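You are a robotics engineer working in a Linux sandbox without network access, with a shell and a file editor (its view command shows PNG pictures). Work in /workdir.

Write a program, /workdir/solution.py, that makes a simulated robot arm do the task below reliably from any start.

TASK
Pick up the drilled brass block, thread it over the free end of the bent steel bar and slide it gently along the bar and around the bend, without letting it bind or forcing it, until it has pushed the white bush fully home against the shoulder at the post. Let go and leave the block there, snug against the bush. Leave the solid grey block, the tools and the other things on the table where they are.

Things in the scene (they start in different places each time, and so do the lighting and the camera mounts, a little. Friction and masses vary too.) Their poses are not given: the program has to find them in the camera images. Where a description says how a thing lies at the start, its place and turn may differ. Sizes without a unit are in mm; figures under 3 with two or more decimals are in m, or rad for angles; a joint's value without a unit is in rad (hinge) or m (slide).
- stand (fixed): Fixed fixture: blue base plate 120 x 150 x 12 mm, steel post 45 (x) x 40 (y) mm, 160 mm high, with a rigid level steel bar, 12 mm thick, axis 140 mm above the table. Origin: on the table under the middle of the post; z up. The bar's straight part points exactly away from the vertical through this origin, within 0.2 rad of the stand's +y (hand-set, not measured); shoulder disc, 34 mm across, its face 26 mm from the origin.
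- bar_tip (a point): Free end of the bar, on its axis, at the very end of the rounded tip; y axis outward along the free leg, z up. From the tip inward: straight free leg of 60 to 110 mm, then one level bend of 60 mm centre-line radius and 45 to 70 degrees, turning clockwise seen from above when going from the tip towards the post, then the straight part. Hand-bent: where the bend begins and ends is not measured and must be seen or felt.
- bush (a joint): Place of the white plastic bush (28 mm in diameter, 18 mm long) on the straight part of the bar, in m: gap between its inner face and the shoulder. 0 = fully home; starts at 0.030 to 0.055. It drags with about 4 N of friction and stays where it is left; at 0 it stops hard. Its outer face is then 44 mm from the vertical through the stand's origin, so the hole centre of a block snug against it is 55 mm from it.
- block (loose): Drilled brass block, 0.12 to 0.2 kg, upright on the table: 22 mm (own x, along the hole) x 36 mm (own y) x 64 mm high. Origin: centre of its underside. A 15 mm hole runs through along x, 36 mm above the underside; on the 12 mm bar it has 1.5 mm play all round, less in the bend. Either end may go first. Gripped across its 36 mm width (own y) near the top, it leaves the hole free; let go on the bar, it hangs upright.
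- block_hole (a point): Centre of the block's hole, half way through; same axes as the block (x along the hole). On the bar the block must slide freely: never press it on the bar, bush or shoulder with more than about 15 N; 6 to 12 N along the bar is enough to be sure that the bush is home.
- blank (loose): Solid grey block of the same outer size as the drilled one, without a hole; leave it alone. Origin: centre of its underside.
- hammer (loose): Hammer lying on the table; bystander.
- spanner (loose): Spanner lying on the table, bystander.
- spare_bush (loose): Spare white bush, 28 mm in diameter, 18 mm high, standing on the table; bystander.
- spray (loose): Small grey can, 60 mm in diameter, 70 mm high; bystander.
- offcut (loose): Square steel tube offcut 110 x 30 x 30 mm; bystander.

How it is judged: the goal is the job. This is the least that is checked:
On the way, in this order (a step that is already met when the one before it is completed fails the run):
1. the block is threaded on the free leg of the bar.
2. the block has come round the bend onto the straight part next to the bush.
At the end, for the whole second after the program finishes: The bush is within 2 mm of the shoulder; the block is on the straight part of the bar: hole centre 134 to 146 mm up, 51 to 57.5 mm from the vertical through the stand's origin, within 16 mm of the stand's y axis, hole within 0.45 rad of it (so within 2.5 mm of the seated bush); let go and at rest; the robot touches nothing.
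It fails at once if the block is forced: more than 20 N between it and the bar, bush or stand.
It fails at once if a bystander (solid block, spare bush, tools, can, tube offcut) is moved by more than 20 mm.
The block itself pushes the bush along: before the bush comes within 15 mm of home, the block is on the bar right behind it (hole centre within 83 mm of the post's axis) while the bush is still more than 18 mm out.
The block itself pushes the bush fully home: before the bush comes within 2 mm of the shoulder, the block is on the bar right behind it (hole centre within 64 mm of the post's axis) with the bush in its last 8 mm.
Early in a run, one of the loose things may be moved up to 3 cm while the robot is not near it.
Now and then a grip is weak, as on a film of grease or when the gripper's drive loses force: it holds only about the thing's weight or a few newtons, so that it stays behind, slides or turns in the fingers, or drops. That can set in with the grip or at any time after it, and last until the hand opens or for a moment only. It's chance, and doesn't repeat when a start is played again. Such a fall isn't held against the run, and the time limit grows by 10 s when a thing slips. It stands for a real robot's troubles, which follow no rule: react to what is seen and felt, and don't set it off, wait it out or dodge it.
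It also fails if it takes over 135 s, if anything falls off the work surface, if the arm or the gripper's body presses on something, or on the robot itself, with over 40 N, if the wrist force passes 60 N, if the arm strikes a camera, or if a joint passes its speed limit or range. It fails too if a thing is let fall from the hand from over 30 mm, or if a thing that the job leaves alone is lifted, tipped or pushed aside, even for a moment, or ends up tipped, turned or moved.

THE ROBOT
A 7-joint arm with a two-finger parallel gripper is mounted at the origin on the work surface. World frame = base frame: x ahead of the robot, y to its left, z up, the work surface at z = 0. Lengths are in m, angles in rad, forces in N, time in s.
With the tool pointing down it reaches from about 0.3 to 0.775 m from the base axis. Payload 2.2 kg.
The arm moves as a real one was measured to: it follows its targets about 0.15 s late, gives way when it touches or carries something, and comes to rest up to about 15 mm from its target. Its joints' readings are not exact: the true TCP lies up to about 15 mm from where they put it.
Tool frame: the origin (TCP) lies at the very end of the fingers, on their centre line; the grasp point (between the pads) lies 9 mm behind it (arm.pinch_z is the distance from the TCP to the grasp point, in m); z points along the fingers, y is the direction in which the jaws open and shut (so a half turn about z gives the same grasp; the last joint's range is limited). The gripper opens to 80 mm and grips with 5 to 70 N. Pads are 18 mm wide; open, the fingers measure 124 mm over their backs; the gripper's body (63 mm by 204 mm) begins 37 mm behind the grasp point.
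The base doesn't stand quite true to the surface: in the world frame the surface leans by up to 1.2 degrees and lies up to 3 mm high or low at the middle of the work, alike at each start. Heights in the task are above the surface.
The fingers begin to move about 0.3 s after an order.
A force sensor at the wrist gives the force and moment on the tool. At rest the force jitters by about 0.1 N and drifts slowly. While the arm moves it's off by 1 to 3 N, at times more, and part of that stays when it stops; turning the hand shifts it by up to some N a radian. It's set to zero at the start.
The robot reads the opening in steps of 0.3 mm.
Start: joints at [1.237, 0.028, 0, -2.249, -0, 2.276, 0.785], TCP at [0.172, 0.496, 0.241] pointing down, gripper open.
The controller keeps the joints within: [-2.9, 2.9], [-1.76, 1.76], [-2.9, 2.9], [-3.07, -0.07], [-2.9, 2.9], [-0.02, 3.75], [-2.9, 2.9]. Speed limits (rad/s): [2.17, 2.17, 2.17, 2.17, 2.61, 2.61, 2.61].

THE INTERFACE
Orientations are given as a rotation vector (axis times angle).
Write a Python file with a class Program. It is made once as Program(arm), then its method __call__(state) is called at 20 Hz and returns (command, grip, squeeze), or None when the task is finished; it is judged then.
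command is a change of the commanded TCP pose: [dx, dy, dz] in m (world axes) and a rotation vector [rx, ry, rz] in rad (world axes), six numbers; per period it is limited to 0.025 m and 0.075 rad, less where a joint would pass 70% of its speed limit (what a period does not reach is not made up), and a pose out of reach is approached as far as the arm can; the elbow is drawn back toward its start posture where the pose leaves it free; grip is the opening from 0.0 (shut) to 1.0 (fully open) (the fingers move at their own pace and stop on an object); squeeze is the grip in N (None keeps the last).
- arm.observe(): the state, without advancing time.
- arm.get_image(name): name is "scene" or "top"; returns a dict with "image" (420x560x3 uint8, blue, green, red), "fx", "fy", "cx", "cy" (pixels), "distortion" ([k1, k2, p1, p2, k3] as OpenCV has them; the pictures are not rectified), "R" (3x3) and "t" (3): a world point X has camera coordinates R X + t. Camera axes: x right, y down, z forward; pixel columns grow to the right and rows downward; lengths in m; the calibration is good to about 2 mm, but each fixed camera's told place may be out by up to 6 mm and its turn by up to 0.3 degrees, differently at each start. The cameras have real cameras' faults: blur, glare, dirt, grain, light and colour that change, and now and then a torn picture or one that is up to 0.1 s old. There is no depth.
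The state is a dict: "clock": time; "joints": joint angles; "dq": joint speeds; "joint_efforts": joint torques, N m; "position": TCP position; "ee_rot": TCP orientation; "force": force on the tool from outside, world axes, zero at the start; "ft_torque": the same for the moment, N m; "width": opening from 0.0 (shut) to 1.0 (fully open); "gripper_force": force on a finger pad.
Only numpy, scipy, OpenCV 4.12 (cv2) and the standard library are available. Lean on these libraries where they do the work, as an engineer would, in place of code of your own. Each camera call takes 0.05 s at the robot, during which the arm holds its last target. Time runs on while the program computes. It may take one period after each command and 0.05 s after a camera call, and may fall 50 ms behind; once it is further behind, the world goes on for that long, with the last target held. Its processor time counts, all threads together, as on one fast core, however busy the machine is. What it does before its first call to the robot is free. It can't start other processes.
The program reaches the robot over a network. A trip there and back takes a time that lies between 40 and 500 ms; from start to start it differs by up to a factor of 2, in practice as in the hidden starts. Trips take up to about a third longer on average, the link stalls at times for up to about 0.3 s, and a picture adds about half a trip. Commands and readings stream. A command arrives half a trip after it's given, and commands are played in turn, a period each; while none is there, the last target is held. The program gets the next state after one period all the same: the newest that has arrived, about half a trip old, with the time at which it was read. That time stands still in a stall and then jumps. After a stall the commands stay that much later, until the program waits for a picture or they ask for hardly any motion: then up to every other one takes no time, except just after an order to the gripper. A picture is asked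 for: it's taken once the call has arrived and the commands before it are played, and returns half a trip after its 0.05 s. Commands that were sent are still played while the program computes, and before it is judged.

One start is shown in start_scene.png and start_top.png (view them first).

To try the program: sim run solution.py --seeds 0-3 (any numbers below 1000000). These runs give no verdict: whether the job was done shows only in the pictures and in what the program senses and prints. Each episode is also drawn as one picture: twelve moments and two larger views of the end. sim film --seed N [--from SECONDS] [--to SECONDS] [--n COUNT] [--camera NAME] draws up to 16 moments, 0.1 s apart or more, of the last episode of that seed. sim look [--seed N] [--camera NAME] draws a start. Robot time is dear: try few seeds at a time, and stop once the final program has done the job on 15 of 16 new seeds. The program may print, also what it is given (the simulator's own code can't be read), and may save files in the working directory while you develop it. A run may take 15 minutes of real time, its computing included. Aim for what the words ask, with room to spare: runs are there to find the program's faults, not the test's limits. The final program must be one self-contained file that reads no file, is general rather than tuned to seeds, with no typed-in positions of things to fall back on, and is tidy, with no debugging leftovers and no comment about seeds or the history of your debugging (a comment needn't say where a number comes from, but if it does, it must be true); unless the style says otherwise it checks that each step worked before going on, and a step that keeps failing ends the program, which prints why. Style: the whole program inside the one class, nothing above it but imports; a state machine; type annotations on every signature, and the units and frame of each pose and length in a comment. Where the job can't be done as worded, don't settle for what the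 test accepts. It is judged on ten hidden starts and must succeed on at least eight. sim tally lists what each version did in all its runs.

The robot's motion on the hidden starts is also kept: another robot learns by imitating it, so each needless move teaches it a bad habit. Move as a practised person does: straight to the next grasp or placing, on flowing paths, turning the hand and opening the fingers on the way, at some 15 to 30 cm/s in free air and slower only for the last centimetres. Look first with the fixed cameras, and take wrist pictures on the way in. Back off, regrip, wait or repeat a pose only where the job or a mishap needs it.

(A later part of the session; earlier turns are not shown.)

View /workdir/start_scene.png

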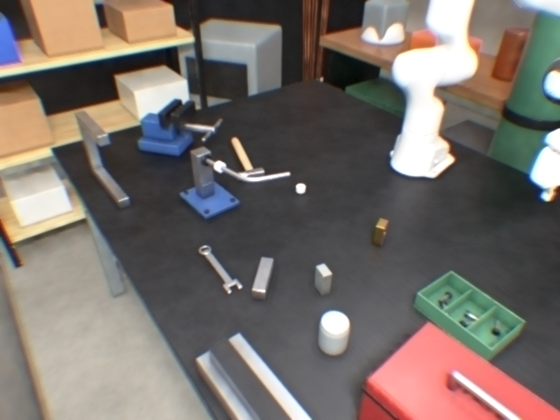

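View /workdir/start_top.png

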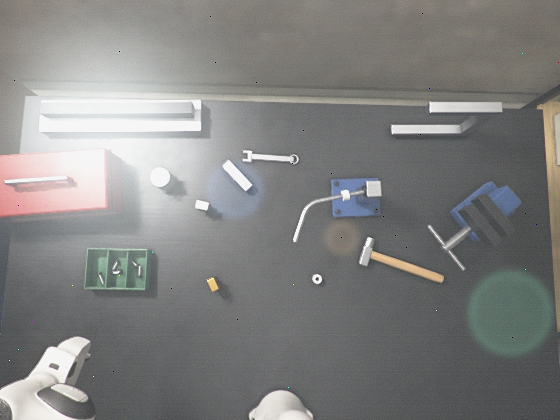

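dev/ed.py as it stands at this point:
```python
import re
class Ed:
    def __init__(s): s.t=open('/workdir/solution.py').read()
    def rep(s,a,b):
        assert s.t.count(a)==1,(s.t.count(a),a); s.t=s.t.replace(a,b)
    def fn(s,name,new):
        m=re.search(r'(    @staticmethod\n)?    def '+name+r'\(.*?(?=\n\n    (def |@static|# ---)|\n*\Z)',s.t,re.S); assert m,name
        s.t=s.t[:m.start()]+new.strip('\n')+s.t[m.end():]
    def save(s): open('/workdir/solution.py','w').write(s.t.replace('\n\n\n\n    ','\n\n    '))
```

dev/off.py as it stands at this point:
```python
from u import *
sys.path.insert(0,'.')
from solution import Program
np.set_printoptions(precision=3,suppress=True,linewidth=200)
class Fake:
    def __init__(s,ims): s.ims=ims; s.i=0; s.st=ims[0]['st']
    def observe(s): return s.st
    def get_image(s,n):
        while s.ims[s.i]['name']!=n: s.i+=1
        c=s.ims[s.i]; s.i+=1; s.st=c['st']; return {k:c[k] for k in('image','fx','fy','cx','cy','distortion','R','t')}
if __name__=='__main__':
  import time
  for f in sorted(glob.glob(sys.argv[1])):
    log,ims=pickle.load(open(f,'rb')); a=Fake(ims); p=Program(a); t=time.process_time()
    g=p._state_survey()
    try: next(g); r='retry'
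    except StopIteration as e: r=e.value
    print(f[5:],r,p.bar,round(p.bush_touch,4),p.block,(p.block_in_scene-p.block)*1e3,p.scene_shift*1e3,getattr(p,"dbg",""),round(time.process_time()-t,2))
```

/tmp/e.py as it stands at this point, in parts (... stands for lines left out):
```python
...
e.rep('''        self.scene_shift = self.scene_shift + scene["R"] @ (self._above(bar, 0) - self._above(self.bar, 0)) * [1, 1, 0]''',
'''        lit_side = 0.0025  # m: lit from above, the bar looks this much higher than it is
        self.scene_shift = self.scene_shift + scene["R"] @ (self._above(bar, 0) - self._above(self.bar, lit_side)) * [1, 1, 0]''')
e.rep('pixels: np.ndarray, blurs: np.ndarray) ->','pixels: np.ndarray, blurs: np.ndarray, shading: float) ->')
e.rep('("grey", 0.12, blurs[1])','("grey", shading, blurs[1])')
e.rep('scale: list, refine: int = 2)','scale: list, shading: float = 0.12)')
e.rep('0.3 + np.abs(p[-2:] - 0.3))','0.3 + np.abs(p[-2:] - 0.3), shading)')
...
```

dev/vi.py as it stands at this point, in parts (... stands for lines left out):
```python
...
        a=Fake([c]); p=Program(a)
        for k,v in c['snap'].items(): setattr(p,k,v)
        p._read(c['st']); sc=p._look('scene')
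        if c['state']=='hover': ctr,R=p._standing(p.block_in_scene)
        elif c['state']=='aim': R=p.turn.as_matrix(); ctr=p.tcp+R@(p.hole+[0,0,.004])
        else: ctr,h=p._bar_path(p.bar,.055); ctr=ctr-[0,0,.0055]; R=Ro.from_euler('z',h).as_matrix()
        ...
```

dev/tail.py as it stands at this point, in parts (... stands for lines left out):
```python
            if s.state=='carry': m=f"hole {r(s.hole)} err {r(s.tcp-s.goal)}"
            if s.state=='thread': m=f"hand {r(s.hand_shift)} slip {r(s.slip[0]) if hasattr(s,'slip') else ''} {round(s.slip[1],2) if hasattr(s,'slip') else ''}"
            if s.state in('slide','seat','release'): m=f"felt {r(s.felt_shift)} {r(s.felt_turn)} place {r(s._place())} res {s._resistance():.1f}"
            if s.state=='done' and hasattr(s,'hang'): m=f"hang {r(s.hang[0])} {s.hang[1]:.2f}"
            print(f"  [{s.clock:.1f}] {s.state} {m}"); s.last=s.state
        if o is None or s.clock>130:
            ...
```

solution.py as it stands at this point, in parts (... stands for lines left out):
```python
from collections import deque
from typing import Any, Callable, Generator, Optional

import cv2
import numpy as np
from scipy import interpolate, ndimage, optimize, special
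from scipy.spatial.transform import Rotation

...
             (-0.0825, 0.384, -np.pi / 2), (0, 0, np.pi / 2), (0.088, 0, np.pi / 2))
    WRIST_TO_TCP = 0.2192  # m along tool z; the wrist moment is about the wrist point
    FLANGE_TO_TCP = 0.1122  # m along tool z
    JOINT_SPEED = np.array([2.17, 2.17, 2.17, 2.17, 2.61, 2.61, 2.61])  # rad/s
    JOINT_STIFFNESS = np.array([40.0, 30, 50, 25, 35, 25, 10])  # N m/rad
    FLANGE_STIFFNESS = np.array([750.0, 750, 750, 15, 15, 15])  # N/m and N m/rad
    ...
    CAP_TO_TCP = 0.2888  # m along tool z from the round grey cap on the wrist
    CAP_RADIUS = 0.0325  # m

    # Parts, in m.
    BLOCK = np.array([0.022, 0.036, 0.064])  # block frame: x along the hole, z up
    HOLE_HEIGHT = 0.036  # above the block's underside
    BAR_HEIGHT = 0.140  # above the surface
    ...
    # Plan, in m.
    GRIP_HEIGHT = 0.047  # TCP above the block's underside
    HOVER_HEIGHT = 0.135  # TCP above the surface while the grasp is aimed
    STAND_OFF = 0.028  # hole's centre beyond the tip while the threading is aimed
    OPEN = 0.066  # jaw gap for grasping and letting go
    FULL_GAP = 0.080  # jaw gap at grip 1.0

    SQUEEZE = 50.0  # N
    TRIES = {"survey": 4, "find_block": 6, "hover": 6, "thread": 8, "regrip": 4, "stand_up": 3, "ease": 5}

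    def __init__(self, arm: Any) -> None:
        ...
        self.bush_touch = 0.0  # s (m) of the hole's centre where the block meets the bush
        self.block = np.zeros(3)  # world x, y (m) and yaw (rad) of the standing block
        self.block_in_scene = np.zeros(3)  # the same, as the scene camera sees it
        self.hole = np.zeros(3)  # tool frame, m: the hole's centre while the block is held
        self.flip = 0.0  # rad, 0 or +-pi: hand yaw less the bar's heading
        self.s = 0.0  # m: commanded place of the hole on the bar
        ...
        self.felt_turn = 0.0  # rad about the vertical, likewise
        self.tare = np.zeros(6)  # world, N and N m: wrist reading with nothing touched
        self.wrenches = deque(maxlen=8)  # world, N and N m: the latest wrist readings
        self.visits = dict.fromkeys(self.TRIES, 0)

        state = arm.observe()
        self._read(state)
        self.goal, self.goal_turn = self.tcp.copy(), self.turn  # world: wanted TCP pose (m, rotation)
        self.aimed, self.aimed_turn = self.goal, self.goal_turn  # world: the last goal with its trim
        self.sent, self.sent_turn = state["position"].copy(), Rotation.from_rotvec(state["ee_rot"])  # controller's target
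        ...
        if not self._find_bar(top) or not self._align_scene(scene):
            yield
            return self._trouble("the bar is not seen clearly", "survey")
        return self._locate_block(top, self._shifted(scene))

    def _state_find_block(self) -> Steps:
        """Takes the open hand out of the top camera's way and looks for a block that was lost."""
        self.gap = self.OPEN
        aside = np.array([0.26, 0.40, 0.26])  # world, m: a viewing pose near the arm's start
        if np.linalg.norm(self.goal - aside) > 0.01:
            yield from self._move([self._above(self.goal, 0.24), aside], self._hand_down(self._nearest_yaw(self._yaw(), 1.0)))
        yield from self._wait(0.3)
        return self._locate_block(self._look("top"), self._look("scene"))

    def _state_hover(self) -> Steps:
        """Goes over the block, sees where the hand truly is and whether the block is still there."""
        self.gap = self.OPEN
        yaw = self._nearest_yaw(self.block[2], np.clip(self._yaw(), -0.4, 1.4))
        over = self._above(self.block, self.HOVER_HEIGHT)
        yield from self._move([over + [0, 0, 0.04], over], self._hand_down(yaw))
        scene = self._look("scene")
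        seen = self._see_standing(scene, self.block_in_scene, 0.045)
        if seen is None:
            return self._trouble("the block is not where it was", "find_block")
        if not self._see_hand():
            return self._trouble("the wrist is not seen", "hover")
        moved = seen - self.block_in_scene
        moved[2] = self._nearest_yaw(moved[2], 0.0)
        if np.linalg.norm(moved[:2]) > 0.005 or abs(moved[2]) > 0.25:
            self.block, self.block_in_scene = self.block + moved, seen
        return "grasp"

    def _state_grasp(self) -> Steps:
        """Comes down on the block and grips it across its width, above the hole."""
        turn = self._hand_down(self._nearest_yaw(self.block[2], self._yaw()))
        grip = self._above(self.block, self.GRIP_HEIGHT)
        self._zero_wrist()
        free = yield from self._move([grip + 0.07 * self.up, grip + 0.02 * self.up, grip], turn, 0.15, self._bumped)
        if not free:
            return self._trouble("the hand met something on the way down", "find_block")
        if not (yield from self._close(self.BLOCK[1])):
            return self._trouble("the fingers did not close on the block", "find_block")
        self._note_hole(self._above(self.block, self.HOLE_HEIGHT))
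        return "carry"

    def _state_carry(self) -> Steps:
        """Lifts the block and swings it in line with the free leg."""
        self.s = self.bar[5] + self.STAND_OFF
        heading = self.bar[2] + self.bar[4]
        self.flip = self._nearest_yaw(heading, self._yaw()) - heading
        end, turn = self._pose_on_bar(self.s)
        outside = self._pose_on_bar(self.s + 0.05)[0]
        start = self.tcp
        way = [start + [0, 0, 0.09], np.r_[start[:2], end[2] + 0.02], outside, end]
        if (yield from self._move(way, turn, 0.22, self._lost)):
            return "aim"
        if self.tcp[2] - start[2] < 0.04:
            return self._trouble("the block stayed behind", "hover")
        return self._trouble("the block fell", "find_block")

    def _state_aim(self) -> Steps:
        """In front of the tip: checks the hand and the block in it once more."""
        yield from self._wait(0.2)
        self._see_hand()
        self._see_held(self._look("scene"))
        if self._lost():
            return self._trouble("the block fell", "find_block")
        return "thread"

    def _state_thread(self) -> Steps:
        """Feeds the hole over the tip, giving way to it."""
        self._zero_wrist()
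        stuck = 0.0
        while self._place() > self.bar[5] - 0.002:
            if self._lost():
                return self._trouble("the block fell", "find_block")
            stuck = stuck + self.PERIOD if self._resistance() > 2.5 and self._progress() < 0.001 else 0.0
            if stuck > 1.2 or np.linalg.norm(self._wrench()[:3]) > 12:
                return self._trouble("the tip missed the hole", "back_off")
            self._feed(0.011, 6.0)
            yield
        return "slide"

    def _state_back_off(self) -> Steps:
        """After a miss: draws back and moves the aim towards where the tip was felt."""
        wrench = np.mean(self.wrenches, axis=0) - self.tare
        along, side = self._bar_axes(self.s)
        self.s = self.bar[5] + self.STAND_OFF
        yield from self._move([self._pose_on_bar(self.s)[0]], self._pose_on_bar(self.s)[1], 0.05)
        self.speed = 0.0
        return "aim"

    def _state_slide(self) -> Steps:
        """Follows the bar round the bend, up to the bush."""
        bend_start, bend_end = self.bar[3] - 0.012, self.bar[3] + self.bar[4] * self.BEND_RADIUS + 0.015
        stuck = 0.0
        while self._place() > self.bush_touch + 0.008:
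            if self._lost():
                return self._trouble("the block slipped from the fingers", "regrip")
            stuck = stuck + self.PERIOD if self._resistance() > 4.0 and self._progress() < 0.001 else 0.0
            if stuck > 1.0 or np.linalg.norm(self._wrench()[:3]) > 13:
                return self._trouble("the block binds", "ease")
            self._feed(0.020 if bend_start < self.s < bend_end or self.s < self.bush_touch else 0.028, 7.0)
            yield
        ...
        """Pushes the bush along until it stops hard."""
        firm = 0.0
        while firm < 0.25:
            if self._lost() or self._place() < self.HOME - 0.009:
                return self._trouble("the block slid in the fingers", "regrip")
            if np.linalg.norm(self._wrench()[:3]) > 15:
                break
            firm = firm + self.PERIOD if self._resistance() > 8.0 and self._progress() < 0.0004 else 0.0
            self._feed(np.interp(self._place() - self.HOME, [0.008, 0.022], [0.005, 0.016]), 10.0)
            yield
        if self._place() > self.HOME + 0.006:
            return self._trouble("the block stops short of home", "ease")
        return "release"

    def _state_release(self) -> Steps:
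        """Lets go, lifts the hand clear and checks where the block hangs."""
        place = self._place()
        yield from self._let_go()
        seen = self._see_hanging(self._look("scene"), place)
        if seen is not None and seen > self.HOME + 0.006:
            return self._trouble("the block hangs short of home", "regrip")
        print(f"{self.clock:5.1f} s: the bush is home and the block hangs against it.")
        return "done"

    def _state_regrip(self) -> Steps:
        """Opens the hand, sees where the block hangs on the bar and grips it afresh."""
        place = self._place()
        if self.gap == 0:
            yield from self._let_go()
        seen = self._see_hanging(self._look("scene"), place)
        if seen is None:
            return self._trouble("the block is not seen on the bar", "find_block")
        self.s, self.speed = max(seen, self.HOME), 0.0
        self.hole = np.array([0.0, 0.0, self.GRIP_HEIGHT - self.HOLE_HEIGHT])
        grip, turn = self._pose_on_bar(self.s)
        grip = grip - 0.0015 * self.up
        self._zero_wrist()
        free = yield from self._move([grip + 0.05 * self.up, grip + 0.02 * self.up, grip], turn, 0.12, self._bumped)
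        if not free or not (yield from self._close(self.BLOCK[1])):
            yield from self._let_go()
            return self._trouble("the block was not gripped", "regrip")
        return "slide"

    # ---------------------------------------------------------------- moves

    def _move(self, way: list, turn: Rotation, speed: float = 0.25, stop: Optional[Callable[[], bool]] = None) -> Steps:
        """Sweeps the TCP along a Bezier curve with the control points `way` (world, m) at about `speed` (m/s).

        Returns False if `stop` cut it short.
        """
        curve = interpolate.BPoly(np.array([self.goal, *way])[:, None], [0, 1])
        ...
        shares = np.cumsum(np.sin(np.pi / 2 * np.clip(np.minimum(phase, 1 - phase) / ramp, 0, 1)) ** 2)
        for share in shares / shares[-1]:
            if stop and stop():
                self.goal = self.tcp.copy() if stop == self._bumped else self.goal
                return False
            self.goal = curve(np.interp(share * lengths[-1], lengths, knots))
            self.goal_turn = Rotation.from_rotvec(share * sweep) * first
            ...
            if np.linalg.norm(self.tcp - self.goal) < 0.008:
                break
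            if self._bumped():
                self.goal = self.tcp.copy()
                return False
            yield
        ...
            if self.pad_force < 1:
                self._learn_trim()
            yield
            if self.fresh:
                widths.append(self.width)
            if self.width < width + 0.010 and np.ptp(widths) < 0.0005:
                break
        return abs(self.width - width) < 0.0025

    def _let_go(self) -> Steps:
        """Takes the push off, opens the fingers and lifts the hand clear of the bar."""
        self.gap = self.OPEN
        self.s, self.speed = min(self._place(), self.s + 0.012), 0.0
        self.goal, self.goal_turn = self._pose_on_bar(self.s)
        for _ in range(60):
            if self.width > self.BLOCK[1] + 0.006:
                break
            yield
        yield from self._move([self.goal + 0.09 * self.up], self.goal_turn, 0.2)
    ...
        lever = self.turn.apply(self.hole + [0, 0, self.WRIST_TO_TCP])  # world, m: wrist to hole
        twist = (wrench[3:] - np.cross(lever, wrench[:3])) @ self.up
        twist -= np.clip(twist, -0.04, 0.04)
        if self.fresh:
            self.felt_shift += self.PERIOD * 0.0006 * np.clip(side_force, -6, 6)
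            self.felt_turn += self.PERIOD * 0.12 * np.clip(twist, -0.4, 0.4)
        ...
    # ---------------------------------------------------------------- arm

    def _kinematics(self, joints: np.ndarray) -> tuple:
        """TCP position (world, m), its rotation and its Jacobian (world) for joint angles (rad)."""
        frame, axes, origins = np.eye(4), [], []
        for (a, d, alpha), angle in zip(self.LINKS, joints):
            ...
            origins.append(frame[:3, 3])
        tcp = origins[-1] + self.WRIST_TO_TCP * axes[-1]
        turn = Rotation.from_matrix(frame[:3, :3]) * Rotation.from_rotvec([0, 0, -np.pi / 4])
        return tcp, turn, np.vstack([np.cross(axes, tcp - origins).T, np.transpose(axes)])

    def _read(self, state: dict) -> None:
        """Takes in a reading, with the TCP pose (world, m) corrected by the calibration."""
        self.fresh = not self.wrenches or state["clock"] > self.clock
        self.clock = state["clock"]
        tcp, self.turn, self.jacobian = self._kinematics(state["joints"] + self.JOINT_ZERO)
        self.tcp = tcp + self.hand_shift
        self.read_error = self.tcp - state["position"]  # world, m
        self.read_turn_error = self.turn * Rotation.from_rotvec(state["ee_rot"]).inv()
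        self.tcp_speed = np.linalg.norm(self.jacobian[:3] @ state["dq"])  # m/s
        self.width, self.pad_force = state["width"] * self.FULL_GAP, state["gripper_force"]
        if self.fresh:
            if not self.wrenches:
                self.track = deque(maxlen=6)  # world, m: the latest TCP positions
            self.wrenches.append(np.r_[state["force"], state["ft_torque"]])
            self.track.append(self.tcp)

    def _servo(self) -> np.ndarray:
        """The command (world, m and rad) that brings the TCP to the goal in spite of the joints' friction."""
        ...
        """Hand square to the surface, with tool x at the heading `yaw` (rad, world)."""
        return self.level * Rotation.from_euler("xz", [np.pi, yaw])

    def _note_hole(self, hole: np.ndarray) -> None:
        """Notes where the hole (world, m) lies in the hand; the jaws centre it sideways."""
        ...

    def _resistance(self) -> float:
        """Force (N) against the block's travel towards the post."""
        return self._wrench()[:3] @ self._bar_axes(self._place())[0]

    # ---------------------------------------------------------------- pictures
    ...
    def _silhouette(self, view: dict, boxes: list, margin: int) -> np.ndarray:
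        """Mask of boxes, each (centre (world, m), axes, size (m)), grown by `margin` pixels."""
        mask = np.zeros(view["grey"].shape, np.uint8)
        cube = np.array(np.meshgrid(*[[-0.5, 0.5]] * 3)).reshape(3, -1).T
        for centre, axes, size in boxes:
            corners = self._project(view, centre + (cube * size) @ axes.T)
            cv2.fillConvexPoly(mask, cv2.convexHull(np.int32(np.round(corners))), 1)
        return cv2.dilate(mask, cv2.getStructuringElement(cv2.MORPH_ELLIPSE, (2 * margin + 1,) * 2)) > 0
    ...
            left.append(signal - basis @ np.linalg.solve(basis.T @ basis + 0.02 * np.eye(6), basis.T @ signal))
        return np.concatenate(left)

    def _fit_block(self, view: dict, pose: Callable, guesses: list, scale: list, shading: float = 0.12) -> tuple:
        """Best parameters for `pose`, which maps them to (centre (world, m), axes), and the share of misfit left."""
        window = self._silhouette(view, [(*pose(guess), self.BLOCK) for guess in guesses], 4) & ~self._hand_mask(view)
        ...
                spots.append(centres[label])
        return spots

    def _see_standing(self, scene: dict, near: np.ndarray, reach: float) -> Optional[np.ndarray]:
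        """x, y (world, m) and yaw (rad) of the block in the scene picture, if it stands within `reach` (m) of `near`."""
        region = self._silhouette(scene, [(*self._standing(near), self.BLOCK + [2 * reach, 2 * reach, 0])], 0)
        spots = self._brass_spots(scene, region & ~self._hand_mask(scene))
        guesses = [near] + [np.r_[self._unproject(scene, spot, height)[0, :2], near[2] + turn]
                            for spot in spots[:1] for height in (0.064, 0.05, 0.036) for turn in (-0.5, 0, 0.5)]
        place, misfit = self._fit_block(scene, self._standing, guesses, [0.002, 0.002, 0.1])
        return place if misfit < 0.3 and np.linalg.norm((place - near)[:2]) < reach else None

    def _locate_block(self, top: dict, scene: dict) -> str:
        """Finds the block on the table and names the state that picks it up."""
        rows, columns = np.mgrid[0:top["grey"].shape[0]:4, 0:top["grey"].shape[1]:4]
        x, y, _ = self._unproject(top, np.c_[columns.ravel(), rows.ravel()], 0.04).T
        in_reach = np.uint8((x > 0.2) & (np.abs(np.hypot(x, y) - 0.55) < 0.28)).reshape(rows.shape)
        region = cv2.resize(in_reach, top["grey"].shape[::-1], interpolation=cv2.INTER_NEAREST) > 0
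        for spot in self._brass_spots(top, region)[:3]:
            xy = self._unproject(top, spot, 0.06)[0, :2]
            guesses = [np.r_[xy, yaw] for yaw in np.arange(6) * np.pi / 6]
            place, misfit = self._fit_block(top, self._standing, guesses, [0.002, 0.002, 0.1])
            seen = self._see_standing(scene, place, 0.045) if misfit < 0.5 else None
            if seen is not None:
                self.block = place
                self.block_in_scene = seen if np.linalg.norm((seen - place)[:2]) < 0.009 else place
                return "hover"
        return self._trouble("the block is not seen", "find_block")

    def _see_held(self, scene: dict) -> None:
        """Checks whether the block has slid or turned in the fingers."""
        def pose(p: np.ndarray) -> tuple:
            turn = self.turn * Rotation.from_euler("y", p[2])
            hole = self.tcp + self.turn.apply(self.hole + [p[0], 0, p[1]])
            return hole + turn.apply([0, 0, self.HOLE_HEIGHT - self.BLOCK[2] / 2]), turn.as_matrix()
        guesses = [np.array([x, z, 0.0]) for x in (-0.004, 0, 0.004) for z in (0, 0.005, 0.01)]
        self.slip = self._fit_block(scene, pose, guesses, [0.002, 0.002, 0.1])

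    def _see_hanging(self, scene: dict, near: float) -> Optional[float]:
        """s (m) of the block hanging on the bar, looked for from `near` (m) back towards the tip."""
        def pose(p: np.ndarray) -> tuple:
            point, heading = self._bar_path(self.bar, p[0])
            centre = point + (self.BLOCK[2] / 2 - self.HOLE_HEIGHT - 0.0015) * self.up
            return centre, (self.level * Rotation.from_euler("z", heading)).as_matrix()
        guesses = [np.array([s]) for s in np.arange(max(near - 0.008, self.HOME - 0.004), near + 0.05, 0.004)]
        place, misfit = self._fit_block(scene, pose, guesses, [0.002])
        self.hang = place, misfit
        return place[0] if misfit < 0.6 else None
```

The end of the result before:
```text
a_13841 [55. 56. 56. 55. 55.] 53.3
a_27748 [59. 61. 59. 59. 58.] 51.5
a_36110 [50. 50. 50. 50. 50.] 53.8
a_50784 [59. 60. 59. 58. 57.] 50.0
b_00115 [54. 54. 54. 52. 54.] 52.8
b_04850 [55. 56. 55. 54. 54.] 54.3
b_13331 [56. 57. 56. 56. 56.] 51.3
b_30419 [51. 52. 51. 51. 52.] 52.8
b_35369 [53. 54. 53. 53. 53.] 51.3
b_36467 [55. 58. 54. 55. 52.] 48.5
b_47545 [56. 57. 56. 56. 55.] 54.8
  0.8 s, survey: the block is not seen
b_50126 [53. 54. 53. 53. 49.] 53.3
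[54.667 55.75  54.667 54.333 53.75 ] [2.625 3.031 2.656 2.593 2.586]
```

```bash
cd /workdir; cat > /tmp/e.py <<'E'
import sys; sys.path.insert(0,'dev')
from ed import Ed
e=Ed()
e.rep('''    JOINT_SPEED =''','''    JOINT_RANGE = np.array([[-2.9, -1.76, -2.9, -3.07, -2.9, -0.02, -2.9], [2.9, 1.76, 2.9, -0.07, 2.9, 3.75, 2.9]])  # rad
    JOINT_SPEED =''')
e.rep('STAND_OFF = 0.028','STAND_OFF = 0.027')
e.rep('OPEN = 0.066 ','OPEN = 0.058 ')
e.rep('''    TRIES = {"survey": 4, "find_block": 6, "hover": 6, "thread": 8, "regrip": 4, "stand_up": 3, "ease": 5}''',
'''    TRIES = {"survey": 4, "find_block": 7, "retrieve": 4, "hover": 8, "grasp": 7, "back_off": 7, "regrip": 5, "ease": 4}''')
e.rep('''        self.hole = np.zeros(3) ''','''        self.stray = (np.zeros(3), np.eye(3))  # world: centre (m) and axes of a block that cannot be picked straight up
        self.clutter = np.zeros((1, 1))  # m: room round each cell of a map of the table
        self.hole = np.zeros(3) ''')
e.rep('''        self.visits =''','''        self.track = deque(maxlen=6)  # world, m: the latest TCP positions
        self.firm_at = 0.0  # s: when the pads last pressed firmly
        self.last_stop = np.inf  # m: s where the push last ended short of home
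        self.visits =''')
e.rep('''            if not self.wrenches:
                self.track = deque(maxlen=6)  # world, m: the latest TCP positions
''','')
e.rep('''        if self.fresh:
            self.wrenches''','''        if self.pad_force > self.SQUEEZE / 2:
            self.firm_at = self.clock
        if self.fresh:
            self.wrenches''')
e.rep('''        self.clock = state["clock"]
        tcp, self.turn, self.jacobian = self._kinematics(state["joints"] + self.JOINT_ZERO)
        self.tcp = tcp + self.hand_shift''','''        self.clock, self.joints = state["clock"], state["joints"] + self.JOINT_ZERO
        tcp, self.turn, self.jacobian, _ = self._kinematics(self.joints)
        self.tcp = tcp + self.hand_shift''')
e.rep('''TCP position (world, m), its rotation and its Jacobian (world) for''','''TCP position (world, m), rotation and Jacobian, and the joints' origins (world, m), for''')
e.rep('np.transpose(axes)])','np.transpose(axes)]), np.array(origins)')
e.rep('''        self.goal, self.goal_turn = self.tcp.copy(), self.turn ''','''        self.start, self.start_joints = self.tcp, self.joints  # world (m) and rad: here the arm hides nothing
        self.goal, self.goal_turn = self.tcp, self.turn ''')
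e.fn('_state_find_block','''
    def _state_find_block(self) -> Steps:
        """Takes the open hand out of the top camera's way and looks for a block that was lost."""
        self.gap = self.OPEN
        if np.linalg.norm(self.goal - self.start) > 0.01:
            back = self.goal - self.goal_turn.apply([0, 0, 0.08])
            yield from self._move([back, self._above(back, 0.32), self.start], self._hand_down(1.2))
        yield from self._wait(0.2)
        return self._locate_block(self._look("top"), self._look("scene"))

    def _state_retrieve(self) -> Steps:
        """Picks up a block that has toppled or lies close to the bar, and stands it on a clear spot."""
        centre, axes = self.stray
        plan = self._plan_pick(centre, axes)
        if plan is None:
            return self._trouble("the block lies out of reach", "find_block")
        grip, turn, width = plan
        self.gap = width + 0.024
        back = grip - turn.apply([0, 0, 0.09])
        yield from self._move([self._above(back, 0.26), self._above(back, 0.26), back], turn)
        yield from self._wait(0.8)
        self._zero_wrist()
        if not (yield from self._move([grip], turn, 0.05, self._bumped)) or not (yield from self._close(width)):
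            return self._trouble("the block was not gripped", "find_block")

        held = turn.inv().apply(centre - self.tcp) * [1, 0, 1], turn.inv() * Rotation.from_matrix(axes)
        place, turn = self._plan_place(*held)
        above = place + 0.02 * self.up
        way = [back, self._above(back, 0.26), self._above(place, 0.26), self._above(place, 0.2), above]
        if not (yield from self._move(way, turn, 0.2, lambda: self._lost(width))):
            return self._trouble("the block fell", "find_block")
        yield from self._put_down(0.03, width)
        return "find_block"
''')
e.fn('_state_hover','''
    def _state_hover(self) -> Steps:
        """Goes over the block, sees where the hand truly is and whether the block is still there."""
        self.gap = self.OPEN
        over = self._above(self.block, self.HOVER_HEIGHT)
        way = [over + [0, 0, 0.04], over] if np.linalg.norm((over - self.goal)[:2]) > 0.05 else [over]
        yield from self._move(way, self._hand_down(self._nearest_yaw(self.block[2], np.clip(self._yaw(), -0.4, 1.4))))
        seen = self._see_standing(self._look("scene"), self.block_in_scene, 0.045)
        if seen is None:
            return self._trouble("the block is not where it was", "find_block")
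        moved = seen - self.block_in_scene
        moved[2] = self._nearest_yaw(moved[2], 0.0)
        if np.linalg.norm(moved[:2]) > 0.004 or abs(moved[2]) > 0.25:
            self.block, self.block_in_scene = self.block + moved, seen
        if not self._see_hand():
            return self._trouble("the wrist is not seen", "hover")
        return "grasp"
''')
e.fn('_state_grasp','''
    def _state_grasp(self) -> Steps:
        """Comes down on the block and grips it across its width, above the hole."""
        turn = self._hand_down(self._nearest_yaw(self.block[2], self._yaw()))
        grip = self._above(self.block, self.GRIP_HEIGHT)
        self._zero_wrist()
        yield
        aside = np.linalg.norm((grip - self.goal)[:2])
        way = [grip + 0.085 * self.up] * 2 + [grip + 0.03 * self.up, grip]
        if not (yield from self._move(way, turn, 0.10 if aside > 0.012 else 0.13, self._bumped)):
            return self._trouble("the hand met something on the way down", "find_block")
        if not (yield from self._close(self.BLOCK[1])):
            return self._trouble("the fingers did not close on the block", "find_block")
        self.hole = self.turn.inv().apply(self._above(self.block, self.HOLE_HEIGHT) - self.tcp) * [1, 0, 1]
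        self.felt_shift, self.felt_turn = np.zeros(3), 0.0
        return "carry"
''')
e.fn('_state_carry','''
    def _state_carry(self) -> Steps:
        """Lifts the block and swings it in line with the free leg."""
        self.s = self.bar[5] + self.STAND_OFF
        heading = self.bar[2] + self.bar[4]
        self.flip = self._nearest_yaw(heading, self._yaw()) - heading
        end, turn = self._pose_on_bar(self.s)
        start = self.goal
        way = [start + [0, 0, 0.12], np.r_[start[:2], end[2] + 0.02], self._pose_on_bar(self.s + 0.06)[0], end]
        if (yield from self._move(way, turn, 0.22, lambda: self._lost() or self._weak())):
            return "aim"
        if not self._lost():
            return self._trouble("the grip is weak", "set_down")
        if self.tcp[2] - start[2] < 0.04:
            return self._trouble("the block stayed behind", "hover")
        return self._trouble("the block fell", "find_block")

    def _state_set_down(self) -> Steps:
        """Puts a badly held block back where it stood, to grip it afresh."""
        grip = self._above(self.block, self.GRIP_HEIGHT)
        lift = self.goal[2] - grip[2]
        if lift > 0.02:
            turn = self._hand_down(self._nearest_yaw(self.block[2], np.clip(self._yaw(), -0.4, 1.4)))
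            way = [grip + 0.02 * self.up]
            if np.linalg.norm((self.goal - grip)[:2]) > 0.01:
                clear = self.goal + 0.06 * self._outward(self.bar[5]) * (self._place() < self.bar[5] + 0.05)
                way = [clear, grip + 0.13 * self.up, grip + 0.11 * self.up] + way
            if not (yield from self._move(way, turn, 0.2, self._lost)):
                if self.tcp[2] - grip[2] < 0.04:
                    return self._trouble("the block stayed behind", "hover")
                return self._trouble("the block fell", "find_block")
        yield from self._put_down(min(lift, 0.02) + 0.001, self.BLOCK[1])
        return "hover"
''')
e.fn('_state_aim','''
    def _state_aim(self) -> Steps:
        """In front of the tip: sees once more where the hand truly is."""
        yield from self._wait(0.2)
        if not self._see_hand():
            print("The wrist is not seen at the tip; going by the earlier picture.")
        return "thread"
''')
e.fn('_state_thread','''
    def _state_thread(self) -> Steps:
        """Feeds the hole over the tip, giving way to it."""
        self.speed, stuck = 0.0, 0.0
        for _ in range(6):
            self._feed(0.011, np.inf, feel=False)
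            yield
        self._zero_wrist()
        while self._place() > self.bar[5] - 0.002:
            if self._lost():
                return self._trouble("the block fell", "find_block")
            if self._weak() and self.s > self.bar[5] + 0.012:
                return self._trouble("the grip is weak", "set_down")
            stuck = stuck + self.PERIOD if self._resistance() > 2.5 and self._progress() < 0.001 else 0.0
            if stuck > 1.0 or np.linalg.norm(self._wrench()[:3]) > 13:
                return self._trouble("the tip missed the hole", "back_off")
            self._feed(0.011, 6.0)
            yield
        return "slide"
''')
e.fn('_state_back_off','''
    def _state_back_off(self) -> Steps:
        """After a miss: draws back and moves the hole to where the tip was felt on the block's face."""
        force, moment = np.split(np.mean(self.wrenches, axis=0) - self.tare, 2)
        outward = self._outward(self.bar[5])
        lever = self.turn.apply(self.hole + [0, 0, self.WRIST_TO_TCP]) - outward * self.BLOCK[0] / 2  # wrist to hole's mouth
        touch = np.cross(outward, moment - np.cross(lever, force)) / max(force @ outward, 1.0)  # world, m, from the mouth
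        off_line = self.tcp - self._pose_on_bar(self._place())[0]
        self.s = self.bar[5] + self.STAND_OFF
        yield from self._move([self._pose_on_bar(self.s)[0]], self.goal_turn, 0.05)
        if self.visits["back_off"] % 3 == 0:
            return "set_down"
        reach = np.linalg.norm(touch) + 1e-9
        self.felt_shift = self.felt_shift + off_line + touch / reach * np.clip(reach - 0.002, 0.004, 0.010)
        self.dbg2 = touch
        yield from self._move([self._pose_on_bar(self.s)[0]], self.goal_turn, 0.05)
        return "thread"
''')
e.rep('''                return self._trouble("the block slipped from the fingers", "regrip")
''','''                return self._trouble("the block slipped from the fingers", "regrip")
            if self._weak(0.3) and self._place() < self.bar[5] - 0.02:
                return self._trouble("the grip is weak", "regrip")
''')
e.rep('''        if self._place() > self.HOME + 0.006:
            return self._trouble("the block stops short of home", "ease")''','''        if self._place() > self.HOME + 0.006 and abs(self._place() - self.last_stop) > 0.003:
            self.last_stop = self._place()
            return self._trouble("the block stops short of home", "ease")''')
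e.rep('''self.HOME - 0.009:
                return self._trouble("the block slid in the fingers", "regrip")
''','''self.HOME - 0.012:
                return self._trouble("the block slid in the fingers", "regrip")
            if self._weak(0.3):
                return self._trouble("the grip is weak", "regrip")
''')
e.fn('_state_release','''
    def _state_release(self) -> Steps:
        """Lets go, lifts the hand clear and checks where the block hangs."""
        yield from self._let_go()
        seen = self._see_hanging(self._look("scene"))
        if seen is None or seen > self.HOME + 0.010:
            return self._trouble("the block is not seen against the seated bush", "regrip")
        print(f"{self.clock:5.1f} s: the bush is home and the block hangs against it.")
        return "done"
''')
e.fn('_state_regrip','''
    def _state_regrip(self) -> Steps:
        """Opens the hand, sees where the block hangs on the bar and grips it afresh."""
        if self.gap == 0:
            yield from self._let_go()
        seen = self._see_hanging(self._look("scene"))
        if seen is None:
            return self._trouble("the block is not seen on the bar", "find_block")
        self.s, self.speed = max(seen, self.HOME), 0.0
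        self.hole = np.array([0.0, 0.0, self.GRIP_HEIGHT - self.HOLE_HEIGHT])
        self.felt_shift, self.felt_turn = self.felt_shift * [1, 1, 0], 0.0
        grip, turn = self._pose_on_bar(self.s)
        grip = grip - 0.0015 * self.up  # the block hangs by the top of its hole
        self._zero_wrist()
        way = [grip + 0.085 * self.up] * 2 + [grip + 0.03 * self.up, grip]
        free = yield from self._move(way, turn, 0.10, self._bumped)
        yield from self._wait(0.7)
        self._zero_wrist()
        if not free or not (yield from self._close(self.BLOCK[1])):
            yield from self._let_go()
            return self._trouble("the block was not gripped", "regrip")
        self.hole[2] = np.clip(self.hole[2] + (self.tcp - grip) @ self.up, 0.007, 0.015)
        self.tare[2] -= 1.5  # N: about the block's weight
        return "slide"
''')
e.rep('''                self.goal = self.tcp.copy() if stop == self._bumped else self.goal
                return False''','''                if stop == self._bumped:
                    self.goal, self.goal_turn = self.tcp, self.turn
                return False''')
e.rep("self.goal = self.tcp.copy()\n                return False","self.goal = self.tcp\n                return False")
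e.rep('''    def _let_go(self)''','''    def _open(self, width: float) -> Steps:
        """Opens the fingers until they are clear of something `width` (m) wide."""
        self.gap = width + self.OPEN - self.BLOCK[1]
        for _ in range(60):
            if self.width > width + 0.006:
                break
            yield

    def _put_down(self, depth: float, width: float) -> Steps:
        """Lowers a block gripped across `width` (m) by `depth` (m), or until it stands on the table, and lets go."""
        if depth > 0.01:
            yield from self._wait(self.delay * self.PERIOD)
        self._zero_wrist()
        for _ in range(int(depth / 0.001)):
            if self._wrench()[2] > 3.0:
                self.goal = np.r_[self.goal[:2], self.tcp[2]]
                break
            self.goal = self.goal - 0.001 * self.up
            yield
        yield from self._open(width)

    def _let_go(self)''')
e.fn('_let_go','''
    def _let_go(self) -> Steps:
        """Takes the push off, opens the fingers and lifts the hand clear of the bar."""
        self.s, self.speed = min(self._place(), self.s + 0.012), 0.0
        self.goal, self.goal_turn = self._pose_on_bar(self.s)
        yield from self._open(self.BLOCK[1])
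        yield from self._move([self.goal + 0.09 * self.up], self.goal_turn, 0.2)
''')
e.fn('_feed','''
    def _feed(self, speed: float, push: float, feel: bool = True) -> None:
        """One period along the bar at up to `speed` (m/s) and `push` (N), yielding to side force and twist if `feel`."""
        place = self._place()
        outward = self._outward(place)
        force, moment = np.split(self._wrench() * feel, 2)
        resistance = force @ outward
        side_force = force - resistance * outward
        side_force *= max(0.0, 1 - 0.7 / (np.linalg.norm(side_force) + 1e-9))
        lever = self.turn.apply(self.hole + [0, 0, self.WRIST_TO_TCP])  # world, m: wrist to hole
        twist = (moment - np.cross(lever, force)) @ self.up
        twist -= np.clip(twist, -0.06, 0.06)
        if self.fresh:
            self.felt_shift = self.felt_shift + self.PERIOD * 0.0006 * np.clip(side_force, -6, 6)
            self.felt_turn += self.PERIOD * 0.12 * np.clip(twist, -0.4, 0.4)
        self._learn_trim(outward, np.r_[0.0006 * side_force, 0.06 * twist * self.up])

        # The target may lead the hole by the distance covered in the delay, plus what the push needs.
        lead = speed * (self.delay + 5) * self.PERIOD + 0.005 + max(resistance, 0.0) / 900
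        wanted = speed * min(np.clip((push - resistance) / 2.5, -1, 1), np.clip((lead - place + self.s) / 0.003, 0, 1))
        self.speed = min(wanted, self.speed + 0.002)
        self.s -= self.speed * self.PERIOD
        self.goal, self.goal_turn = self._pose_on_bar(self.s)
''')
e.fn('_lost','''
    def _lost(self, width: float = BLOCK[1]) -> bool:
        """Whether the fingers no longer stand `width` (m) apart."""
        return abs(self.width - width) > 0.004

    def _weak(self, seconds: float = 0.0) -> bool:
        """Whether the pads have pressed only feebly for more than `seconds`."""
        return self.clock - self.firm_at > seconds
''')
e.rep("np.ptp(widths) < 0.0005:","np.ptp(widths) < 0.0005:")
e.fn('_note_hole','''
    # ---------------------------------------------------------------- planning round a stray block

    def _crowding(self, tcp: np.ndarray, turn: Rotation) -> float:
        """How badly (0: not at all) a TCP pose (world, m) is out of reach or crowds the bar, the post and the clutter."""
        joints = self.start_joints + np.r_[np.arctan2(tcp[1], tcp[0]) - self.start_joints[0], np.zeros(6)]
        for _ in range(14):
            at, at_turn, jacobian, origins = self._kinematics(joints)
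            error = np.r_[tcp - at, (turn * at_turn.inv()).as_rotvec()]
            step = jacobian.T @ np.linalg.solve(jacobian @ jacobian.T + 1e-3 * np.eye(6), error)
            joints = joints + step / max(1.0, np.abs(step).max() / 0.5)
        if np.linalg.norm(error) > 0.004 or np.any(joints < self.JOINT_RANGE[0] + 0.08) or np.any(joints > self.JOINT_RANGE[1] - 0.08):
            return np.inf

        # Spheres (tool frame: y, z and radius, m) that cover the fingers, the gripper's body and the wrist.
        spheres = np.array([(y, z, 0.012) for y in (-0.035, 0.035) for z in (-0.012, -0.03)]
                           + [(y, z, 0.026) for y in np.linspace(-0.08, 0.08, 7) for z in (-0.068, -0.09)]
                           + [(0, z, 0.046) for z in (-0.15, -0.19, -0.24)])
        centres = np.vstack([tcp + turn.apply(np.c_[0 * spheres[:, 0], spheres[:, :2]]), origins[5]])
        radii = np.r_[spheres[:, 2], 0.07]
        bar = self._bar_path(self.bar, np.linspace(0, self.bar[5], 50))[0]
        post = np.array([self._above(self.bar, height) for height in np.linspace(0, 0.14, 6)])
        fixed = np.minimum(spatial.distance.cdist(centres, bar).min(1) - 0.006, spatial.distance.cdist(centres, post).min(1) - 0.034)
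        room = ndimage.map_coordinates(self.clutter, ((centres[:, :2] - self.MAP_CORNER) / self.MAP_CELL).T, order=1)
        bottoms = (centres - self._above(centres, 0))[:, 2] - radii
        return (20 * (radii + 0.010 - fixed).clip(0).max()
                + ((radii + 0.008 - room).clip(0) * (0.075 - bottoms).clip(0) / 0.075).max())

    def _plan_pick(self, centre: np.ndarray, axes: np.ndarray) -> Optional[tuple]:
        """TCP pose (world, m and rotation) and jaw gap (m) of the roomiest grip on the block at `centre` (world, m).

        A lying block is best gripped with the hand leaning 45 degrees to its top, so that it can be stood up.
        """
        lying = abs(axes[:, 2] @ self.up) < 0.5
        height = (centre - self._above(centre, 0))[2]
        options = []
        for k, sign, tilt in itertools.product((0, 1), (1, -1), np.radians([0, 22.5, -22.5, 45, -45])):
            jaws = sign * axes[:, k]
            if abs(jaws @ self.up) > 0.5:
                continue
            fingers = Rotation.from_rotvec(tilt * jaws).apply(-self.up)
            turn = Rotation.from_matrix(np.c_[np.cross(jaws, fingers), jaws, fingers])
            lean = -fingers @ axes[:, 2]
            pinch = centre + (0.02 * lean * axes[:, 2] + (0.018 - height).clip(0) * self.up if lying else 0.02 * self.up)
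            grip = pinch + self.arm.pinch_z * fingers
            if lying:
                penalty = 0.0 if lean > 0.6 else 0.004 if lean < -0.6 else 0.008
            else:
                penalty = 0.004 * abs(tilt)
            penalty += 0.0002 * (turn * self.goal_turn.inv()).magnitude()
            back = grip - 0.09 * fingers
            way = (grip, grip - 0.045 * fingers, back, back + 0.04 * self.up, back + 0.08 * self.up)
            options.append((penalty + max(self._crowding(tcp, turn) for tcp in way), grip, turn, self.BLOCK[k]))
        cost, *plan = min(options, key=lambda option: option[0])
        return tuple(plan) if cost < 0.15 else None

    def _plan_place(self, centre: np.ndarray, attitude: Rotation) -> tuple:
        """TCP pose (world, m and rotation) that sets the held block on the clearest spot, standing if the grip allows.

        `centre` (m) and `attitude` are the block's, in the tool frame.
        """
        cells = self.MAP_CORNER + self.MAP_CELL * np.moveaxis(np.indices(self.clutter.shape), 0, -1)  # world, m
        handy = (np.abs(np.linalg.norm(cells, axis=-1) - 0.53) < 0.08) & (cells[..., 0] > 0.3)
        bar = self._bar_path(self.bar, np.linspace(0, self.bar[5], 30))[0][:, :2]
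        spots = cells[handy]
        room = np.minimum(self.clutter[handy], spatial.distance.cdist(spots, bar).min(1) - 0.08)
        spot = spots[(room.clip(max=0.13) - 0.05 * np.linalg.norm(spots - self.goal[:2], axis=1)).argmax()]

        top = attitude.apply([0, 0, 1])  # tool frame
        upward = -np.sign(top[2]) * top if abs(top[2]) > 0.6 else self.goal_turn.inv().apply(self.up)
        height = np.abs(attitude.inv().apply(upward)) @ self.BLOCK / 2
        righted = Rotation.align_vectors([self.up], [self.goal_turn.apply(upward)])[0] * self.goal_turn
        options = []
        for yaw in np.arange(-5, 7) * np.pi / 6:
            turn = Rotation.from_rotvec(yaw * self.up) * righted
            tcp = self._above(spot, height) - turn.apply(centre)
            lie = turn.apply(top)[:2] @ spot / np.linalg.norm(spot)  # a block left lying should point along the arm
            cost = self._crowding(tcp, turn) + 0.001 * (turn * self.goal_turn.inv()).magnitude() + 0.004 * lie
            options.append((cost, tcp, turn))
        return min(options, key=lambda option: option[0])[1:]
''')
e.rep('''    SQUEEZE = 50.0''','''    MAP_CORNER = np.array([0.1, -0.5])  # world x, y (m) of the first cell of the table's map
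    MAP_CELL = 0.005  # m

    SQUEEZE = 50.0''')
e.rep('from collections','import itertools\nfrom collections'); e.rep('optimize, special','optimize, spatial, special')
e.fn('_bar_axes','''
    def _outward(self, s: float) -> np.ndarray:
        """Unit vector (world) along the bar at s (m), towards the tip."""
        heading = self._bar_path(self.bar, s)[1]
        return self.level.apply([np.cos(heading), np.sin(heading), 0])
''')
e.rep('self._bar_axes(self._place())[0]','self._outward(self._place())')
e.rep('pixels: np.ndarray, blurs: np.ndarray, shading: float) ->','pixels: np.ndarray, blurs: np.ndarray) ->')
e.rep('("grey", shading, blurs[1])','("grey", 0.12, blurs[1])')
e.fn('_fit_block','''
    def _fit_block(self, view: dict, guesses: list) -> tuple:
        """Fits the block on the table from `guesses`, each (world x, y (m) and yaw (rad), index of the upright axis).

        Gives the best such pair and the share of the colour pattern that it leaves unexplained.
        """
        bar = self._project(view, self._bar_path(self.bar, np.linspace(0, self.bar[5], 30))[0])
        hidden = cv2.polylines(np.uint8(self._hand_mask(view)), [np.int32(np.round(bar))], False, 1, 6) > 0
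        window = self._silhouette(view, [(*self._resting(*guess), self.BLOCK) for guess in guesses], 4) & ~hidden
        pixels = np.argwhere(window)[:, ::-1]
        if len(pixels) < 80:
            return *guesses[0], 1.0
        blurs = [2.8, 1.1] if "told_t" in view else [0.9, 0.5]  # pixels: colour and brightness

        def misfit(p: np.ndarray, upright: int) -> np.ndarray:
            return self._block_misfit(view, self._resting(p[:3], upright), pixels, 0.3 + np.abs(p[3:] - 0.3))
        fits = []
        for upright in {guess[1] for guess in guesses}:
            starts = [np.r_[place, blurs] for place, axis in guesses if axis == upright]
            for start in sorted(starts, key=lambda p: np.hypot(1, misfit(p, upright)).sum())[:2]:
                fits.append((optimize.least_squares(misfit, start, args=(upright,), loss="soft_l1", max_nfev=12, ftol=1e-3,
                                                    x_scale=[0.002, 0.002, 0.1, 0.3, 0.3]), upright))
        fit, upright = min(fits, key=lambda pair: pair[0].cost)
        return fit.x[:3], upright, np.var(fit.fun[:len(pixels)]) / np.var(0.2 * view["yellow"][window])
''')
e.fn('_standing','''
    def _resting(self, place: np.ndarray, upright: int = 2) -> tuple:
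        """Centre (world, m) and axes of the block at x, y (world, m) and yaw (rad), with its axis number `upright` up."""
        axes = (self.level * Rotation.from_euler("z", place[2])).as_matrix()
        return self._above(place, self.BLOCK[upright] / 2), np.roll(axes, upright + 1, axis=1)
''')
e.fn('_see_standing','''
    def _see_standing(self, scene: dict, near: np.ndarray, reach: float) -> Optional[np.ndarray]:
        """x, y (world, m) and yaw (rad) of the block in the scene picture, if it stands within `reach` (m) of `near`."""
        region = self._silhouette(scene, [(*self._resting(near), self.BLOCK + [2 * reach, 2 * reach, 0])], 0)
        spots = self._brass_spots(scene, region & ~self._hand_mask(scene))
        if not spots:
            return None
        places = [near] + [np.r_[self._unproject(scene, spots[0], height)[0, :2], near[2] + turn]
                           for height in (0.064, 0.05, 0.036) for turn in (-0.5, 0, 0.5)]
        place, _, misfit = self._fit_block(scene, [(place, 2) for place in places])
        return place if misfit < 0.55 and np.linalg.norm((place - near)[:2]) < reach else None
''')
e.fn('_locate_block','''
    def _locate_block(self, top: dict, scene: dict) -> str:
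        """Finds the block on the table and names the state that picks it up."""
        rows, columns = np.mgrid[0:top["grey"].shape[0]:4, 0:top["grey"].shape[1]:4]
        x, y, _ = self._unproject(top, np.c_[columns.ravel(), rows.ravel()], 0.04).T
        in_reach = np.uint8((x > 0.2) & (np.abs(np.hypot(x, y) - 0.55) < 0.28)).reshape(rows.shape)
        region = cv2.resize(in_reach, top["grey"].shape[::-1], interpolation=cv2.INTER_NEAREST) > 0
        attitudes = (0, 1, 2) if self.visits["grasp"] else (2,)
        for spot in self._brass_spots(top, region)[:3]:
            guesses = [(np.r_[self._unproject(top, spot, self.BLOCK[upright])[0, :2], yaw], upright)
                       for upright in attitudes for yaw in np.arange(6) * np.pi / 6]
            place, upright, misfit = self._fit_block(top, guesses)
            if misfit < 0.55:
                break
        else:
            return self._trouble("the block is not seen", "find_block")

        centre, axes = self._resting(place, upright)
        turn = self._hand_down(self._nearest_yaw(place[2], 1.0))
        self.clutter = np.ones((170, 220))
        if upright == 2 and all(self._crowding(self._above(place, height), turn) < 0.15 for height in (self.GRIP_HEIGHT, 0.08)):
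            seen = self._see_standing(scene, place, 0.045)
            self.block = place
            self.block_in_scene = seen if seen is not None and np.linalg.norm((seen - place)[:2]) < 0.009 else place
            return "hover"
        if upright != 2:
            axes = self._top_end_up(top if upright == 0 else scene, centre, axes)
        self.stray = centre, axes
        self._map_clutter(top, centre, axes)
        return self._trouble("the block has toppled or stands close to the bar", "retrieve")

    def _top_end_up(self, view: dict, centre: np.ndarray, axes: np.ndarray) -> np.ndarray:
        """The axes of a lying block, turned so that z points to the end that the hole is nearer to."""
        face = centre + np.sign((self._eye(view) - centre) @ axes[:, 0]) * axes[:, 0] * self.BLOCK[0] / 2
        grey = self._sample(view, view["grey"], face + np.array([[-0.020], [-0.008], [0.008], [0.020]]) * axes[:, 2])
        lower, upper = np.abs(grey[1:3] - grey[[0, 3]].mean())
        return axes if upper > lower else axes * [-1, 1, -1]

    def _map_clutter(self, top: dict, centre: np.ndarray, axes: np.ndarray) -> None:
        """Maps how far (m) each place on the table is from anything that stands out on it, the block and bar aside."""
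        cells = self._above(self.MAP_CORNER + self.MAP_CELL * np.moveaxis(np.indices(self.clutter.shape), 0, -1), 0.04)
        grey = cv2.GaussianBlur(top["grey"], (0, 0), 1.0).clip(0, 255)
        things = ((grey - cv2.medianBlur(np.uint8(grey), 61) > 25) | (np.abs(cv2.GaussianBlur(top["blue"], (0, 0), 2.0)) > 0.14)
                  | (cv2.GaussianBlur(top["yellow"], (0, 0), 2.0) > 20))
        things = np.uint8(things & ~self._silhouette(top, [(centre, axes, self.BLOCK)], 5))
        bar = self._project(top, self._bar_path(self.bar, np.linspace(0.1, self.bar[5], 30))[0])
        cv2.polylines(things, [np.int32(np.round(bar))], False, 0, 9)
        things = cv2.morphologyEx(things, cv2.MORPH_OPEN, np.ones((3, 3)))
        self.clutter = self.MAP_CELL * ndimage.distance_transform_edt(self._sample(top, np.float32(things), cells) < 0.5)
''')
e.fn('_see_held','\n')
e.fn('_see_hanging','''
    def _see_hanging(self, scene: dict) -> Optional[float]:
        """s (m) of the block hanging on the bar near the hand's last place: where its outline parts yellow from grey."""
        yellow = np.sqrt(cv2.GaussianBlur(scene["yellow"], (0, 0), 1.0).clip(0) + 3)
        places = np.arange(max(self.s - 0.02, self.HOME - 0.008), self.s + 0.05, 0.001)
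        scores = []
        for point, heading in zip(*self._bar_path(self.bar, places)):
            centre = point + (self.BLOCK[2] / 2 - self.HOLE_HEIGHT - 0.0015) * self.up
            corners = centre + (self.level * Rotation.from_euler("z", heading)).apply(self.CUBE * self.BLOCK)
            hull = cv2.convexHull(np.float32(self._project(scene, corners)))[:, 0]
            edges = np.roll(hull, -1, 0) - hull
            lengths = np.linalg.norm(edges, axis=1)
            rim = hull[:, None] + np.linspace(0.1, 0.9, 6)[:, None] * edges[:, None]
            outward = (edges[:, ::-1] * [1, -1] / lengths[:, None])[:, None]
            inside, outside = (ndimage.map_coordinates(yellow, (rim + gap * outward).T[::-1], order=1) for gap in (-2, 2))
            scores.append((np.sign(inside - outside) * np.sqrt(np.abs(inside - outside))).mean(0) @ lengths / lengths.sum())
        self.hang = places[np.argmax(scores)], max(scores)
        return places[np.argmax(scores)] if max(scores) > 0.55 else None
''')
e.rep('''        cube = np.array(np.meshgrid(*[[-0.5, 0.5]] * 3)).reshape(3, -1).T
''','');e.rep('(cube * size)','(self.CUBE * size)')
e.rep('''    # Parts, in m.
''','''    CUBE = np.array(list(itertools.product((-0.5, 0.5), repeat=3)))  # corners of a unit box about its centre

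    # Parts, in m.
''')
e.rep('''        self.clutter = np.zeros((1, 1))  # m: room round each cell of a map of the table''','''        self.clutter = np.ones((170, 220))  # m: room round each cell of a map of the table''')
e.rep('''        self.clutter = np.ones((170, 220))
''','''        self.clutter = np.ones_like(self.clutter)
''')
e.rep('''((centres[:, :2] - self.MAP_CORNER) / self.MAP_CELL).T, order=1)''','''((centres[:, :2] - self.MAP_CORNER) / self.MAP_CELL).T, mode="nearest", order=1)''')
e.save()
E
python3 /tmp/e.py; sed -i 's/p._standing(/p._resting(/' dev/vi.py; sed -i "s/if s.state=='thread': m=.*/if s.state=='thread': m=f\"hand {r(s.hand_shift)} felt {r(s.felt_shift)} touch {r(getattr(s,'dbg2',0))}\"/; s/if s.state=='done' and/if s.state in('done','slide') and/" dev/tail.py
OMP_NUM_THREADS=1 python3 dev/off.py 'data/r[ab]*' | cut -c1-190
cat > dev/t5.py <<'E'
from off import *
for f in sum([sorted(glob.glob(a)) for a in sys.argv[1:]],[]):
    log,ims=pickle.load(open(f,'rb')); a=Fake(ims); p=Program(a)
    try: next(p._state_survey())
    except StopIteration: pass
    p.s=.055; o=[]
    for c in [ims[1]]+[c for c in ims if c['name']=='scene' and c['state'] in('release',)][:1]:
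        p.arm=Fake([c]); p._see_hanging(p._look('scene')); o+=list(p.hang)
    p.visits['grasp']=1; p.arm=Fake(ims); r=p._locate_block(p._look('top'),p._look('scene'))
    print(f[6:-4],np.array(o),r,[round(p._crowding(p._above(p.block,h),p._hand_down(p._nearest_yaw(p.block[2],1.))),3) for h in(.047,.08)])
E
python3 dev/t5.py 'data/r[ab]_*'
```

```text
ra_13841.pkl hover [ 0.555 -0.173  1.57   0.152  0.793  0.266] 0.0912 [0.642 0.305 2.113] [-0.099  0.059 32.753] [7.547 4.782 0.   ] [-1.25  5.75] 0.27
ra_27748.pkl hover [ 0.639 -0.249  1.639  0.157  1.101  0.313] 0.0988 [0.633 0.227 0.954] [ -1.008   1.764 -50.675] [ 5.483 -6.479  0.   ] [-1.25  1.5 ] 0.22
ra_36110.pkl hover [ 0.692 -0.186  1.422  0.144  0.846  0.276] 0.1026 [0.687 0.198 1.872] [ 3.639  2.178 31.386] [2.725 3.405 0.   ] [-1.5  4. ] 0.22
ra_50784.pkl hover [ 0.656 -0.228  1.537  0.142  0.974  0.3  ] 0.0989 [0.437 0.224 0.518] [-0.762  0.914 31.737] [-11.209   3.471   0.   ] [-1.25 -0.5 ] 0.24
rb_00115.pkl hover [ 0.569 -0.215  1.752  0.141  0.952  0.277] 0.0864 [0.528 0.364 0.024] [ 5.401  5.428 65.761] [-0.682  1.026  0.   ] [-3.   1.5] 0.26
rb_04850.pkl hover [ 0.669 -0.211  1.529  0.134  1.164  0.296] 0.0961 [ 0.602  0.188 -0.263] [ -1.32    4.069 -19.233] [-0.215  3.535  0.   ] [-1.    2.25] 0.23
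rb_13331.pkl hover [ 0.605 -0.156  1.755  0.148  0.934  0.294] 0.1012 [0.548 0.228 1.238] [ 1.839  4.068 36.957] [-4.933  2.916  0.   ] [-2.5   2.75] 0.26
rb_30419.pkl hover [ 0.677 -0.105  1.467  0.157  1.15   0.283] 0.1044 [0.389 0.226 2.09 ] [1.469 5.365 6.88 ] [4.244 1.267 0.   ] [-1.25  1.25] 0.23
rb_35369.pkl hover [ 0.669 -0.121  1.388  0.143  0.783  0.268] 0.0854 [0.455 0.229 1.074] [  -0.396    1.867 -153.524] [-6.079 -1.668  0.   ] [-2.  2.] 0.24
rb_36467.pkl hover [ 0.646 -0.288  1.57   0.142  0.865  0.291] 0.1049 [0.468 0.263 1.031] [ -4.313   5.606 -22.657] [-6.428 -1.269  0.   ] [-2.   1.5] 0.22
rb_47545.pkl hover [ 0.616 -0.198  1.694  0.158  1.177  0.33 ] 0.0852 [0.565 0.218 1.754] [-2.768 -2.586  8.232] [8.094 1.325 0.   ] [-0.5   0.75] 0.29
rb_50126.pkl hover [ 0.535 -0.284  1.386  0.158  0.834  0.27 ] 0.1081 [0.542 0.341 1.743] [2.094 2.621 6.158] [-5.941  0.437  0.   ] [-5.5  -0.75] 0.23
a_13841 [0.073 0.52  0.056 1.632] hover [np.float64(0.0), np.float64(0.0)]
a_27748 [0.075 0.423 0.059 1.611] hover [np.float64(0.0), np.float64(0.0)]
a_36110 [0.072 0.479 0.05  1.559] hover [np.float64(0.0), np.float64(0.0)]
a_50784 [0.077 0.587 0.059 1.666] hover [np.float64(0.0), np.float64(0.0)]
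b_00115 [0.068 0.113 0.054 1.286] hover [np.float64(0.0), np.float64(0.0)]
b_04850 [0.077 0.422 0.055 1.791] hover [np.float64(0.0), np.float64(0.0)]
b_13331 [0.059 0.423 0.056 1.335] hover [np.float64(0.0), np.float64(0.0)]
b_30419 [0.069 0.447 0.051 1.555] hover [np.float64(0.0), np.float64(0.0)]
b_35369 [0.072 0.299 0.053 1.609] hover [np.float64(0.0), np.float64(0.0)]
b_36467 [0.076 0.488 0.054 1.735] hover [np.float64(0.0), np.float64(0.0)]
b_47545 [0.066 0.468 0.056 1.57 ] hover [np.float64(0.0), np.float64(0.0)]
b_50126 [0.08  0.616 0.053 1.521] hover [np.float64(0.0), np.float64(0.0)]
```

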